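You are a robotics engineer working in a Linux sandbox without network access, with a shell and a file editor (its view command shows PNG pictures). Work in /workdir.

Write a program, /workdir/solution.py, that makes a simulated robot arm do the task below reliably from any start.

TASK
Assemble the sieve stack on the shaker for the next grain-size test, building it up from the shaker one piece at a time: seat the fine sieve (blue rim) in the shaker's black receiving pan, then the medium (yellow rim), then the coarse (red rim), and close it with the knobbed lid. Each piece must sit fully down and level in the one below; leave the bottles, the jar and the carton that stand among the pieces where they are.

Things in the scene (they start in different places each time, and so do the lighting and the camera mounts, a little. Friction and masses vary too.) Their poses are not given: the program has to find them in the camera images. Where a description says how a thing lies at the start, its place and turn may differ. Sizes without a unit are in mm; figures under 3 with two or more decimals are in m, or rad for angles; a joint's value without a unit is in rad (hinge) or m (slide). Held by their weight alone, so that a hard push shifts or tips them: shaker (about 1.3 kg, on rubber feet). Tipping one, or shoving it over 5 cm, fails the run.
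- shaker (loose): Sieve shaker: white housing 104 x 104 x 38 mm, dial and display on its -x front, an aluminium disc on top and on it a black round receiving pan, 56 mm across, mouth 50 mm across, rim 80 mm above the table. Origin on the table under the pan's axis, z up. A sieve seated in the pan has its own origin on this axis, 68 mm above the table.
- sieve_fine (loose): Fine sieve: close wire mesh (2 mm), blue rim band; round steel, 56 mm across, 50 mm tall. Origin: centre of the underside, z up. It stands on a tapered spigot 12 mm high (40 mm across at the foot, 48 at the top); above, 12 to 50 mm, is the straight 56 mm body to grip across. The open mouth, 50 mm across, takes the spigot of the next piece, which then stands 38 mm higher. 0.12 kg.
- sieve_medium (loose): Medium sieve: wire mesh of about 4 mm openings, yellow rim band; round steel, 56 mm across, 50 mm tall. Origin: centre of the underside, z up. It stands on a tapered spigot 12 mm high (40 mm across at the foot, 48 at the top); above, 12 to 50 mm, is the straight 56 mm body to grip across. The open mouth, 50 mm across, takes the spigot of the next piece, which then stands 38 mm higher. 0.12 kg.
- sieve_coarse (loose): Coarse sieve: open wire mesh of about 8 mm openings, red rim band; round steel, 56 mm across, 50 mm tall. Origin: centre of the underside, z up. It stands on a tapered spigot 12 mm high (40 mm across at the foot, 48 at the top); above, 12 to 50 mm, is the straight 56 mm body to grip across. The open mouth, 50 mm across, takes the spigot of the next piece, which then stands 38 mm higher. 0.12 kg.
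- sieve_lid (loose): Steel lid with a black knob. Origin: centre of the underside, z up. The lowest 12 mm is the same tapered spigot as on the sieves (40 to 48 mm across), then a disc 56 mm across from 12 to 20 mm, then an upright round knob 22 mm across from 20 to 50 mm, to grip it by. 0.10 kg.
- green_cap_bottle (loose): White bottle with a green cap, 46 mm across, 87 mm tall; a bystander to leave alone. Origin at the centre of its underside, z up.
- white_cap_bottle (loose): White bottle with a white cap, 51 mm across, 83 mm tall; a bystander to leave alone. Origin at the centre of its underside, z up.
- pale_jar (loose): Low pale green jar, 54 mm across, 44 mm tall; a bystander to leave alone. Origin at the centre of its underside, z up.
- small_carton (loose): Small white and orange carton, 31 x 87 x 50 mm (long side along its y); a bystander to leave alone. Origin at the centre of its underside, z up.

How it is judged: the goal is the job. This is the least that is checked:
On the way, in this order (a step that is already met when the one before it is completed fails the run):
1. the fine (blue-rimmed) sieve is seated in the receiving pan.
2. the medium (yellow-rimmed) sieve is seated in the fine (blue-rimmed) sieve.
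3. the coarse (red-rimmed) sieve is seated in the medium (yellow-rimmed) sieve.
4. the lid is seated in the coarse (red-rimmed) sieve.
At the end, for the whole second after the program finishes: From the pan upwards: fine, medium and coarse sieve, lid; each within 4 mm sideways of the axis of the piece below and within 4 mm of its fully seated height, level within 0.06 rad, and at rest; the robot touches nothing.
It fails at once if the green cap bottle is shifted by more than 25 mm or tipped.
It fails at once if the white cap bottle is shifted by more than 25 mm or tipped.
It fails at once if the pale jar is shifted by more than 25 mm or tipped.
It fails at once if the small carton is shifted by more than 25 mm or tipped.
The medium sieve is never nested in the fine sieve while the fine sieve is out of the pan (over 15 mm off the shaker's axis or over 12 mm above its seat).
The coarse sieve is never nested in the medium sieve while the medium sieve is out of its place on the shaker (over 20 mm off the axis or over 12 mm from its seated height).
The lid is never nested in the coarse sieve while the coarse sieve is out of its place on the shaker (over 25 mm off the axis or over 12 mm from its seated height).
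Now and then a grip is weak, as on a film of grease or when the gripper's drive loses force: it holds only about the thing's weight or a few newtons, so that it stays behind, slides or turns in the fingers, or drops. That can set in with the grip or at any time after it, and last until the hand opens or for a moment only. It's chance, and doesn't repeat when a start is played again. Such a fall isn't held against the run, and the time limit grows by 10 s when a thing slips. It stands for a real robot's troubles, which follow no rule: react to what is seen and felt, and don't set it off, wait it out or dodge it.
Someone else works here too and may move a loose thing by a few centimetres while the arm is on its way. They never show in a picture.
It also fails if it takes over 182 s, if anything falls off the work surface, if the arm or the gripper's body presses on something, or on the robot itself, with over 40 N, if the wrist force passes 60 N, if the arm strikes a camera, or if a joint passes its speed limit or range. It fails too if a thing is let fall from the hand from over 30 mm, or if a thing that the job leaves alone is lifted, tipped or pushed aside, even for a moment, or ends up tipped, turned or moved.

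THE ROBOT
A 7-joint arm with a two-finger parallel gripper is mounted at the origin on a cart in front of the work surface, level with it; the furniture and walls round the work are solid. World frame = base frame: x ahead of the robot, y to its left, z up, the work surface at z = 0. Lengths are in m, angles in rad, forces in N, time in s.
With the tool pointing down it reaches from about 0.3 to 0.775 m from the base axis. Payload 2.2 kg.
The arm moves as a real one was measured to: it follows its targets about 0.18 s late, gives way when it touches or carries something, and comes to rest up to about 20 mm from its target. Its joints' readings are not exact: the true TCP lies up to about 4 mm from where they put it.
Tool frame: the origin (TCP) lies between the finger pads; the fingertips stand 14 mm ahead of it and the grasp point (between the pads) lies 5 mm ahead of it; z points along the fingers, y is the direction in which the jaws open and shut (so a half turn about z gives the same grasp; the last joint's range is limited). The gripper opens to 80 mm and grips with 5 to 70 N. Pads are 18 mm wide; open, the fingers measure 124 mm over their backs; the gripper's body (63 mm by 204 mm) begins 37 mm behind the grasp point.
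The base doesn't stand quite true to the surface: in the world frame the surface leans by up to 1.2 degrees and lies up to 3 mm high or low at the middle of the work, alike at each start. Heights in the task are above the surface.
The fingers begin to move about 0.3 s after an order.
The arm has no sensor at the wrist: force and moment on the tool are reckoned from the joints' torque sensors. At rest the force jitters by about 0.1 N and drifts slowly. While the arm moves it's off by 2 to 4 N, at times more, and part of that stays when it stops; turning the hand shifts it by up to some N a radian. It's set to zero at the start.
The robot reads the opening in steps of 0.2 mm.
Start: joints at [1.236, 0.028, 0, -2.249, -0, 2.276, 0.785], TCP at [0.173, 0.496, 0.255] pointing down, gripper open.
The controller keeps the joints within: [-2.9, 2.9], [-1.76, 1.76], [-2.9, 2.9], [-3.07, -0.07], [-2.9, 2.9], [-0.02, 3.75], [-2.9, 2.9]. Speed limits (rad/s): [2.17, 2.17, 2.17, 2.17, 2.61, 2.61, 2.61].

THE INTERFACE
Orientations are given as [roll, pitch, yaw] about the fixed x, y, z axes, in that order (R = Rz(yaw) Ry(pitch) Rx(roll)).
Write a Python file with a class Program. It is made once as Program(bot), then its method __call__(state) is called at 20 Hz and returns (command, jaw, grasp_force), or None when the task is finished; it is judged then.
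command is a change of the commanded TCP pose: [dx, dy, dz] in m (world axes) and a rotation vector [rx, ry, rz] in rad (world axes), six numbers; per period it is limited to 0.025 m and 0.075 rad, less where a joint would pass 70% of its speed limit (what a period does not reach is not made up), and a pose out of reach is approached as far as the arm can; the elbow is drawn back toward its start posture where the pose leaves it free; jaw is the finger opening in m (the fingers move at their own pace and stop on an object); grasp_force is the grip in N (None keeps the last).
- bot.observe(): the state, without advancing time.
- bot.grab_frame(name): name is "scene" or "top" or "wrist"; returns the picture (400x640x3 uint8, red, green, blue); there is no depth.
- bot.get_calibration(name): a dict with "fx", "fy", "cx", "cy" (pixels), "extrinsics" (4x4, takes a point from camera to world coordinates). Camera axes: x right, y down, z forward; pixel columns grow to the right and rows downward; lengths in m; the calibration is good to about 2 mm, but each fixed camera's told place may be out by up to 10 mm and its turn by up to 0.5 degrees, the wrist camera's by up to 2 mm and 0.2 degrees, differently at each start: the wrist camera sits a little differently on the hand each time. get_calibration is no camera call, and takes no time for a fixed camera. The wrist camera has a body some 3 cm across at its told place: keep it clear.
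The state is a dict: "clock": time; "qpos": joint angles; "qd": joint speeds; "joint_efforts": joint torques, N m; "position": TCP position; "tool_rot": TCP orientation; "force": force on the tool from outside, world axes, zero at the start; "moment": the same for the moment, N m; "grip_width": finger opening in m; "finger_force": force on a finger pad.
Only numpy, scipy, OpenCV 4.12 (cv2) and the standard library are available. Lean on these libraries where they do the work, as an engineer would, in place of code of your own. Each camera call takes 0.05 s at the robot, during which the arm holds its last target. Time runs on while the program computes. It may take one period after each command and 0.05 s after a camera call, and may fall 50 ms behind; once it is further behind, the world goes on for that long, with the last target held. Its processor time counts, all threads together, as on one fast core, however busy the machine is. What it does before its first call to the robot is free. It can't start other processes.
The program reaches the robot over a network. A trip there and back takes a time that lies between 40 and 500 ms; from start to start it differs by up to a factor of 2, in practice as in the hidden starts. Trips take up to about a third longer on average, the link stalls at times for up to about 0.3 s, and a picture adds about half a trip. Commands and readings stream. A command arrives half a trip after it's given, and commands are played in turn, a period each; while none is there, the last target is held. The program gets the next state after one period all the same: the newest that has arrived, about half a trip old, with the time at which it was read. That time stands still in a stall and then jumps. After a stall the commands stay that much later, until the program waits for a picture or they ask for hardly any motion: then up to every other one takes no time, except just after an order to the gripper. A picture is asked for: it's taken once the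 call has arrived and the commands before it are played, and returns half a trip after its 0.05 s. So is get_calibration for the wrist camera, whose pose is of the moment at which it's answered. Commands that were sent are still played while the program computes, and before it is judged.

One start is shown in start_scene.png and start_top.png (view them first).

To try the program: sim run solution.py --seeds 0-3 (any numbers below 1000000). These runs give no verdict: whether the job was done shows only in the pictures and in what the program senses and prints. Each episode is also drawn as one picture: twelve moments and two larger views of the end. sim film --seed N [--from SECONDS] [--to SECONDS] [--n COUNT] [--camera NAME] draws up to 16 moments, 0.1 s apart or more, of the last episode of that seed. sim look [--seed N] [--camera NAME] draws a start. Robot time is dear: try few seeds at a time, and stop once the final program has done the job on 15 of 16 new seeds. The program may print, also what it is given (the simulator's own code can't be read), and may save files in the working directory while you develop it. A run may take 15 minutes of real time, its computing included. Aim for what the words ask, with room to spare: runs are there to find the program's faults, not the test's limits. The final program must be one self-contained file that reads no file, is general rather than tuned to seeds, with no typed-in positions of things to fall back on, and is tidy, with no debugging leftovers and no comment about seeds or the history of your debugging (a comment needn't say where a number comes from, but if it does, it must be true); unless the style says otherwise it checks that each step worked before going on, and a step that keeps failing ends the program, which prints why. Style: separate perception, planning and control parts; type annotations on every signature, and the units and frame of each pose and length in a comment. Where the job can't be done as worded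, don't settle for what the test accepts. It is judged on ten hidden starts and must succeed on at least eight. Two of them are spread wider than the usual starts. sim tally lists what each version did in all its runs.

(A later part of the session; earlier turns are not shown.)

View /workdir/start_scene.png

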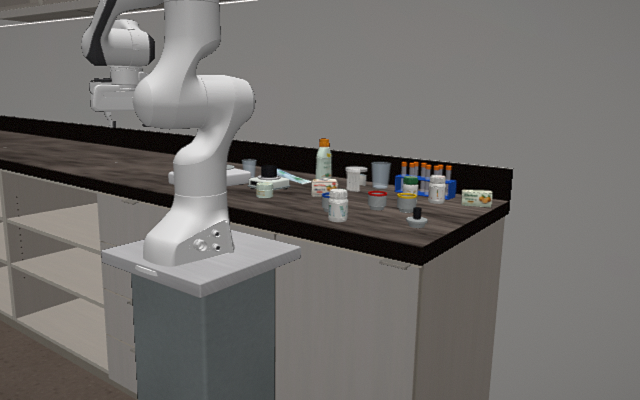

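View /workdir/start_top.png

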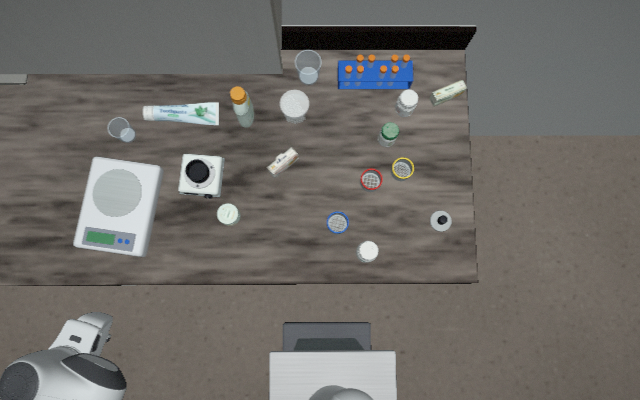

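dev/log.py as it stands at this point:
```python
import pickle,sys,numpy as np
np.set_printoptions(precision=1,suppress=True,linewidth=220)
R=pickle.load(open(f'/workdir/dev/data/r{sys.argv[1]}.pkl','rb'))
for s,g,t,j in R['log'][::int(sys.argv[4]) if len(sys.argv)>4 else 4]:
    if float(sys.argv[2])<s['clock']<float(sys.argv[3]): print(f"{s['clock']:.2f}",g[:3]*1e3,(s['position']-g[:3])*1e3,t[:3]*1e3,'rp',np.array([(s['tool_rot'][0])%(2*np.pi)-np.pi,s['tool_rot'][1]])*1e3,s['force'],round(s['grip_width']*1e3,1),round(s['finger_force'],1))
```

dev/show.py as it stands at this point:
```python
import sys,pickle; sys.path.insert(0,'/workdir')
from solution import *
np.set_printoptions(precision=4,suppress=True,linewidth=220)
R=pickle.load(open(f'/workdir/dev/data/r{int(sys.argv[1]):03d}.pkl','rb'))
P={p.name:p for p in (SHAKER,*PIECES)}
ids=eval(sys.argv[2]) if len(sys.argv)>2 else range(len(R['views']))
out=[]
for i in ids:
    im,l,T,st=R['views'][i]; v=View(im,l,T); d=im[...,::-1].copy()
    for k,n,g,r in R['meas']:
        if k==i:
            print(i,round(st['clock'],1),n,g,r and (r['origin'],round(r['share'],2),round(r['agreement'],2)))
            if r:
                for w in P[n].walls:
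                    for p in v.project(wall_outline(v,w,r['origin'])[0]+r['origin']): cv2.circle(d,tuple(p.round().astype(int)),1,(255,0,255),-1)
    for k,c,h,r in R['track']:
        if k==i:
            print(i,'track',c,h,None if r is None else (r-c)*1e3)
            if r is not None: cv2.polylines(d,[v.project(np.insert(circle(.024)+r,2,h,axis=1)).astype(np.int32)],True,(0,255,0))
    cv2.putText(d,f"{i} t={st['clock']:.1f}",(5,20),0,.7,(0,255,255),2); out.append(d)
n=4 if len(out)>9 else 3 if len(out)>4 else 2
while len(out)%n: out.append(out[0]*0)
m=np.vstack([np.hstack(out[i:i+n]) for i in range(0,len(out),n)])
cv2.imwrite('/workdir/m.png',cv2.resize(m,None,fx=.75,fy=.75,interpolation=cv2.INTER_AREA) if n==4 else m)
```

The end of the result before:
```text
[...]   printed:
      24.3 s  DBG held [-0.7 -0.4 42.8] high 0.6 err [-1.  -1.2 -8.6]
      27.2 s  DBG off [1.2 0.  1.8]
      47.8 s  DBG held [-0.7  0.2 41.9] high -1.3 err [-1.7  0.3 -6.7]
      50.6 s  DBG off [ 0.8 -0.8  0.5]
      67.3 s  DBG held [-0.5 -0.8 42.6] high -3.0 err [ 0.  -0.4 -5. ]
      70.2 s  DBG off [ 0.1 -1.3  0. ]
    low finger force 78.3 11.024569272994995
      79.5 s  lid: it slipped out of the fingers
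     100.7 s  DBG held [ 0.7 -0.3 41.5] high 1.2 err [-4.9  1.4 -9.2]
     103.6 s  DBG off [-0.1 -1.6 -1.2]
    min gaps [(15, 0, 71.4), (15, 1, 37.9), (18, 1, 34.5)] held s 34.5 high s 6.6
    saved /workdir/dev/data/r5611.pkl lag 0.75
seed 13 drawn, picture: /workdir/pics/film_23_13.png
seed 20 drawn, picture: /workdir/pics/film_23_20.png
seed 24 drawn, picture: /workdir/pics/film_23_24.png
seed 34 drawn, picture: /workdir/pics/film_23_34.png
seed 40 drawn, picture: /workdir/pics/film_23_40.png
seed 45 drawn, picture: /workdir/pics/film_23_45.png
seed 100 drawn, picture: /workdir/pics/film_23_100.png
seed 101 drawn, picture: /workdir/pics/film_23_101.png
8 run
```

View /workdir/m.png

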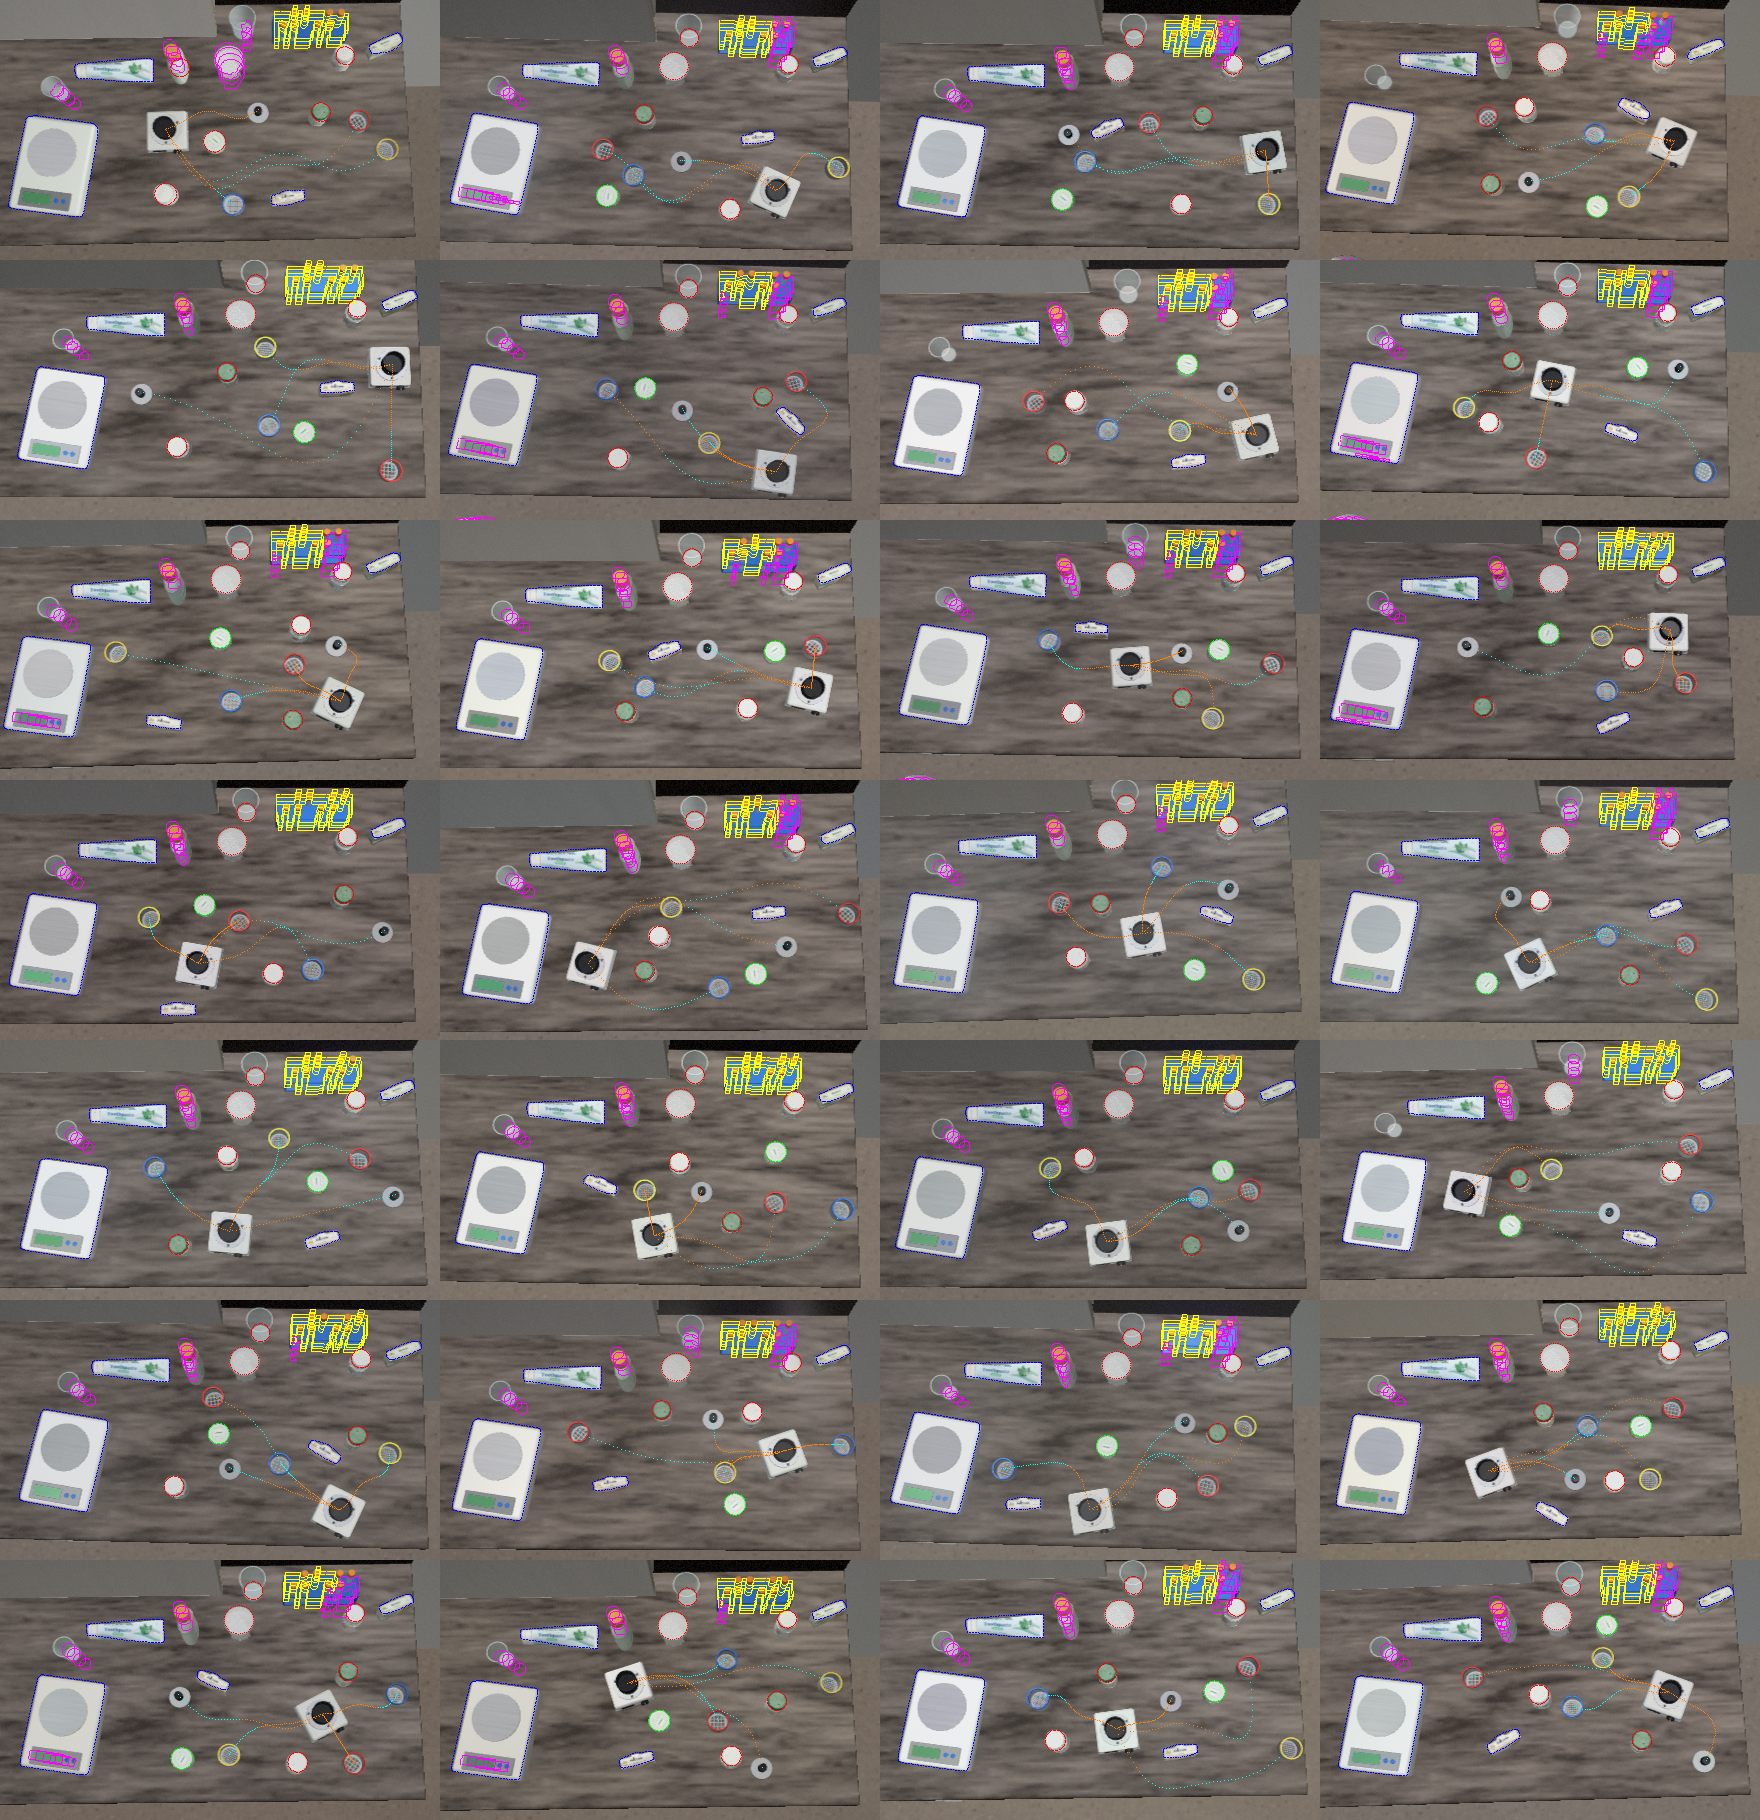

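```bash
cd /workdir; python3 dev/log.py 3502 78.5 87; python3 dev/show.py 3502 | grep -E "^(1[6-9]|2[0-9]) .*(lid|coarse)"; echo; python3 dev/log.py 6688 14.6 17.5 3; echo; python3 dev/show.py 2664 "range(17,29)"
```

View /workdir/m.png

```text
78.62 [ 544.1 -136.   222.6] [ 11.3  57.7 -76.6] [0. 0. 8.] rp [-9.4  4.1] [-2.5 -0.2 -1.7] 21.3 35.0
78.83 [ 544.9 -155.8  253.7] [  5.3  57.9 -73.8] [0. 0. 8.] rp [-7.6 -2.2] [-0.8  0.3 -1.2] 21.3 35.0
79.03 [ 545.3 -185.5  266.3] [ -1.1  64.3 -64.1] [0. 0. 8.] rp [-4.2 -4.5] [-2.4  1.1 -2.9] 21.3 35.0
79.23 [ 544.1 -219.9  267.2] [  0.1  79.2 -36.4] [0. 0. 8.] rp [ 1.3 -6.5] [-4.2  1.3 -1.7] 21.3 35.0
79.43 [ 542.7 -240.   267.8] [ 2.7 78.4 -8.2] [0. 0. 8.] rp [  2.1 -12.5] [-2.3  4.6 -0.4] 21.3 35.0
79.63 [ 542.5 -242.7  268. ] [-0.9 49.2  3.3] [0. 0. 8.] rp [ -1.5 -15.5] [-3.1  3.1  0.6] 21.3 35.0
79.83 [ 542.5 -242.7  268. ] [-5.8 17.8  4.6] [0. 0. 8.] rp [ -5.4 -13.3] [-2.8  2.2  1.1] 21.3 35.0
80.03 [ 542.5 -242.7  268. ] [-6.3  2.3  2.7] [0. 0. 8.] rp [-7.3 -9.5] [-4.1  0.8  0.9] 21.3 35.0
80.23 [ 542.4 -243.   268. ] [-4.7  2.6  2.3] [ 0.9 -0.4  8. ] rp [-7.1 -8.7] [-4.8  0.9  0.2] 21.3 35.0
80.92 [ 542.2 -243.9  273. ] [-3.7  4.5 -2.6] [ 3.1 -1.6  0. ] rp [ -2.7 -11.1] [-4.7  1.1  0.2] 21.3 35.0
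81.12 [ 542.2 -243.9  267. ] [-3.7  4.6  3.4] [ 3.7 -2.4  0. ] rp [ -2.7 -11.2] [-4.5  1.   0.1] 21.3 35.0
81.33 [ 542.2 -243.9  261. ] [-2.5  3.3  9.9] [ 4.2 -3.1  0. ] rp [ -2.4 -12.3] [-5.   2.  -0.1] 21.3 35.0
81.53 [ 542.2 -243.9  255. ] [-2.3  2.2 11.7] [ 4.6 -3.6  0. ] rp [ 0.9 -7.1] [-4.7  2.   0.3] 21.3 35.0
81.72 [ 542.2 -243.9  249. ] [-2.6  2.  11.4] [ 5.1 -3.9  0. ] rp [6.1 1.9] [-4.1  3.1  0.7] 21.3 35.0
81.92 [ 542.2 -243.9  243. ] [-2.9  1.9 11.8] [ 5.6 -4.3  0. ] rp [10.9  9.6] [-4.   2.4  1.7] 21.3 35.0
82.12 [ 542.2 -243.9  242.4] [-2.4  1.6  7.2] [ 6.  -4.6  0. ] rp [12.9 12.4] [-4.2  2.8  0.7] 21.3 35.0
82.33 [ 542.2 -243.9  242.4] [-1.1  1.   1.6] [ 6.3 -4.8  0. ] rp [12.7 11.8] [-3.9  3.   1.3] 21.3 35.0
82.53 [ 542.2 -243.9  242.4] [ 0.2  0.5 -3.2] [ 6.4 -4.9  0. ] rp [12.3 10.5] [-4.2  1.7  2.3] 21.3 35.0
82.72 [ 542.2 -243.9  240.9] [ 0.9  0.4 -2.3] [ 6.2 -5.   0. ] rp [12.2  7.8] [-4.4  1.9  2.6] 21.3 35.0
82.92 [ 542.2 -243.9  234.9] [1.5 0.1 3.9] [ 6. -5.  0.] rp [10.6  5.4] [-4.4  2.7  2.6] 21.3 35.0
83.12 [ 542.2 -243.9  228.9] [ 1.9 -0.2 10. ] [ 5.7 -5.   0. ] rp [8.3 3.6] [-4.5  3.   2.1] 21.3 35.0
83.33 [ 542.2 -243.9  222.9] [ 2.8 -0.8 14.7] [ 5.3 -4.9  0. ] rp [5.6 1.3] [-4.2  3.4  2.1] 21.3 35.0
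83.53 [ 542.2 -243.9  218.4] [ 4.  -1.4 13.7] [ 4.7 -4.7  0. ] rp [4.  1.4] [-3.8  3.3  0.6] 21.3 35.0
83.72 [ 542.2 -243.9  218.4] [ 5.1 -2.2  9.1] [ 3.9 -4.4  0. ] rp [-0.2 -1.4] [-4.7  3.3  2.8] 21.3 35.0
83.92 [ 542.2 -243.9  218.4] [ 5.7 -2.4  8.8] [ 2.9 -4.   0. ] rp [-2.1 -5.2] [-6.   3.8  6.7] 21.3 35.0
84.12 [ 542.2 -243.9  218.4] [ 6.  -2.4  8.8] [ 1.9 -3.6  0. ] rp [-3.5 -6.8] [-5.9  4.1  6.8] 21.3 35.0
84.32 [ 542.2 -243.9  225.2] [ 6.  -2.4  2. ] [ 1.6 -3.5  0. ] rp [-3.6 -6.8] [-5.8  4.2  7.2] 21.3 35.0
84.53 [ 542.2 -243.9  225.2] [ 6.  -2.4  1.9] [ 1.6 -3.5  0. ] rp [-3.7 -6.7] [-5.9  4.2  7.8] 21.3 35.0
84.72 [ 542.2 -243.9  225.2] [ 6.  -2.4  2.1] [ 1.6 -3.5  0. ] rp [-3.9 -6.8] [-5.5  4.3  5. ] 21.3 35.0
84.92 [ 542.2 -243.9  225.2] [ 5.3 -2.1  1.2] [ 1.6 -3.5  0. ] rp [-2.9 -4.9] [-3.5  2.7 -0.2] 27.5 0.0
85.12 [ 542.2 -243.9  225.3] [ 3.2 -1.6 -1.3] [ 1.5 -3.1  0.8] rp [-0.5 -0. ] [-3.2  2.3  0.6] 46.8 0.0
85.33 [ 542.2 -243.9  234.8] [  3.1  -1.6 -11. ] [ 0.8 -1.7  4. ] rp [-0.3  0.2] [-3.3  2.5  0.5] 49.9 0.0
85.52 [ 542.2 -243.9  266.6] [  3.1  -1.5 -42.8] [ 0.2 -0.3  7.2] rp [-0.2  0.2] [-3.4  2.4  0.5] 49.9 0.0
85.72 [ 542.2 -243.9  287.5] [  3.4  -1.  -63.4] [0. 0. 8.] rp [ 0.4 -0.6] [-3.8  2.1 -0.1] 49.9 0.0
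85.92 [ 542.2 -243.9  289.5] [  3.7   0.3 -51.8] [0. 0. 8.] rp [-0.3 -6.7] [-4.1  3.  -3.4] 49.9 0.0
86.12 [ 542.2 -243.9  289.5] [  2.8   1.9 -15.4] [0. 0. 8.] rp [ 2.4 -9.5] [-3.1  1.6  0.6] 49.9 0.0
86.33 [ 542.2 -243.9  289.5] [1.2 2.7 4.8] [0. 0. 8.] rp [  0.8 -16.5] [-3.   0.9  1.5] 49.9 0.0
16 65.6 coarse sieve [ 0.5442 -0.2428  0.1483] (array([ 0.5437, -0.2418,  0.1475]), 1.0, 1.0)
17 69.6 lid [0.6496 0.0118 0.    ] (array([0.6507, 0.0141, 0.0003]), 1.0, 1.0)
18 71.8 lid [0.6487 0.0201 0.0003] (array([0.6497, 0.0181, 0.0008]), 0.99, 0.94)
19 76.7 lid [0.6545 0.019  0.0215] (array([0.6543, 0.0204, 0.0229]), 0.33, 1.0)
20 80.7 lid [ 0.5401 -0.2387  0.2299] (array([ 0.5397, -0.2392,  0.2295]), 0.34, 1.0)
20 80.7 coarse sieve [ 0.5437 -0.2418  0.1475] (array([ 0.543 , -0.2436,  0.1475]), 0.48, 1.0)
21 87.0 lid [ 0.543  -0.2496  0.1855] (array([ 0.547 , -0.2473,  0.1851]), 1.0, 1.0)
22 89.2 lid [ 0.543  -0.2496  0.1855] (array([ 0.547 , -0.2473,  0.1851]), 1.0, 1.0)
23 91.3 lid [ 0.543  -0.2473  0.1851] (array([ 0.547 , -0.2467,  0.1847]), 1.0, 1.0)
23 91.3 coarse sieve [ 0.543  -0.2436  0.1475] None
24 93.0 lid [ 0.545  -0.2467  0.1847] (array([ 0.5472, -0.246 ,  0.1852]), 1.0, 0.93)
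25 99.3 lid [ 0.5464 -0.2431  0.2083] (array([ 0.5468, -0.2428,  0.2112]), 0.27, 1.0)
26 101.0 lid [ 0.5446 -0.2415  0.2265] (array([ 0.5448, -0.2415,  0.2268]), 0.27, 1.0)
26 101.0 coarse sieve [ 0.543  -0.2436  0.1475] (array([ 0.5466, -0.2456,  0.1476]), 0.5, 1.0)
27 107.3 lid [ 0.5406 -0.2456  0.1856] (array([ 0.5449, -0.2458,  0.1848]), 1.0, 0.97)

14.66 [533.2 277.1  39.3] [-1.7 -0.9 -0.2] [4.7 1.1 0. ] rp [-2.2  1.4] [2.9 2.6 1.1] 79.9 0.0
14.80 [533.2 277.1  39.3] [-1.6 -1.  -0.2] [4.7 1.1 0. ] rp [-2.5  1.2] [2.9 2.3 1.2] 79.9 0.0
14.95 [533.2 277.1  39.3] [-1.6 -1.  -0.2] [4.7 1.1 0. ] rp [-2.8  1. ] [2.6 2.5 1.3] 79.9 0.0
15.10 [533.2 277.1  39.3] [-1.5 -1.1 -0.2] [4.7 1.1 0. ] rp [-3.1  1. ] [2.5 2.5 1.2] 79.9 0.0
15.26 [533.2 277.1  39.3] [-1.5 -1.1 -0.2] [4.7 1.1 0. ] rp [-3.3  1. ] [2.6 2.7 1.2] 70.8 0.0
15.41 [533.2 277.1  39.3] [-1.6 -1.  -0.2] [4.7 1.1 0. ] rp [-3.2  1. ] [2.6 2.7 1.3] 56.1 0.9
15.56 [533.2 277.1  39.3] [-1.5 -1.  -0.2] [4.7 1.1 0. ] rp [-3.4  1. ] [2.4 2.5 1.5] 55.2 35.0
15.71 [533.2 277.1  41.2] [-1.5 -1.  -2.1] [3.3 0.8 2.4] rp [-3.4  1. ] [2.4 2.5 1.7] 55.2 35.0
15.86 [533.2 277.1  49.6] [ -1.5  -1.  -10.4] [1.9 0.5 4.8] rp [-3.3  1. ] [2.3 2.5 1.7] 55.2 35.0
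16.01 [533.2 277.1  58.1] [ -1.5  -1.  -19. ] [0.5 0.1 7.2] rp [-3.4  1. ] [2.3 2.4 1.5] 55.2 35.0
16.16 [533.2 277.1  60.3] [ -1.5  -0.9 -21.1] [0. 0. 8.] rp [-3.7  0.9] [ 2.7  2.3 -0. ] 55.2 35.0
16.31 [533.2 277.1  60.3] [ -0.6  -0.3 -19.1] [0. 0. 8.] rp [-4.6 -2.5] [ 2.2  1.9 -2.4] 55.2 35.0
16.46 [533.2 277.1  60.3] [  1.6   1.  -10.7] [0. 0. 8.] rp [-6.3 -8.6] [ 3.1  2.8 -1.8] 55.2 35.0
16.61 [533.2 277.1  60.3] [ 2.9  2.  -2. ] [0. 0. 8.] rp [ -7.1 -10.1] [ 3.6  2.7 -1.5] 55.2 35.0
16.76 [533.2 277.1  60.3] [3.3 2.3 0.5] [0. 0. 8.] rp [ -7.3 -10.9] [ 4.5  2.7 -1.7] 55.2 35.0
17.46 [533.2 277.1  62.3] [ 3.2  2.  -1.6] [0. 0. 8.] rp [ -7.5 -10.1] [ 4.4  3.  -1.8] 55.2 35.0

17 64.0 lid [ 0.4149 -0.1366  0.0011] (array([ 0.4154, -0.1333,  0.0024]), 1.0, 0.99)
17 track [ 0.4451 -0.0477] 0.087 [ 0. -4.]
17 track [ 0.5785 -0.1705] 0.087 None
18 65.9 lid [ 0.4174 -0.1273  0.0024] (array([ 0.4162, -0.1296,  0.0017]), 1.0, 0.88)
19 70.3 lid [ 0.4193 -0.1295  0.0206] (array([ 0.4206, -0.1303,  0.0133]), 0.39, 0.46)
19 70.3 lid [ 0.4193 -0.1295  0.0146] (array([ 0.4206, -0.1302,  0.0134]), 0.38, 0.5)
19 70.3 lid [ 0.4193 -0.1295  0.0086] (array([ 0.4205, -0.1299,  0.0143]), 0.41, 0.46)
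19 70.3 lid [ 0.4193 -0.1295  0.0026] (array([ 0.4206, -0.1305,  0.0132]), 0.42, 0.4)
20 75.6 lid [ 0.4107 -0.1354  0.0024] (array([ 0.4116, -0.1329,  0.0019]), 1.0, 1.0)
21 77.3 lid [ 0.4116 -0.1349  0.0019] (array([ 0.4119, -0.1319,  0.0015]), 1.0, 0.99)
21 track [ 0.4451 -0.0517] 0.087 [0. 0.]
21 track [ 0.5785 -0.1705] 0.087 None
22 79.3 lid [ 0.4139 -0.1259  0.0015] (array([ 0.4128, -0.1283,  0.0016]), 1.0, 0.88)
23 83.7 lid [ 0.4154 -0.1289  0.0206] (array([ 0.4167, -0.13  ,  0.0137]), 0.38, 0.5)
23 83.7 lid [ 0.4154 -0.1289  0.0146] (array([ 0.4167, -0.1299,  0.0134]), 0.38, 0.52)
23 83.7 lid [ 0.4154 -0.1289  0.0086] (array([ 0.4168, -0.13  ,  0.0133]), 0.4, 0.4)
23 83.7 lid [ 0.4154 -0.1289  0.0026] (array([ 0.4168, -0.1304,  0.0124]), 0.42, 0.37)
24 89.3 lid [ 0.4075 -0.1341  0.0015] (array([ 0.4084, -0.1321,  0.0017]), 1.0, 1.0)
25 91.0 lid [ 0.4084 -0.1341  0.0017] (array([ 0.4087, -0.131 ,  0.0016]), 1.0, 1.0)
25 track [ 0.4451 -0.0517] 0.087 [0. 0.]
25 track [ 0.5785 -0.1705] 0.087 None
26 92.8 lid [ 0.4107 -0.125   0.0016] (array([ 0.4095, -0.1274,  0.0017]), 1.0, 0.88)
27 97.2 lid [ 0.412  -0.1282  0.0206] (array([ 0.4127, -0.1274,  0.0206]), 0.36, 0.85)
28 101.8 lid [0.636 0.215 0.224] (array([0.636 , 0.215 , 0.2254]), 0.33, 0.81)
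28 101.8 coarse sieve [0.6391 0.2123 0.1431] (array([0.6398, 0.2107, 0.1431]), 0.42, 1.0)
```

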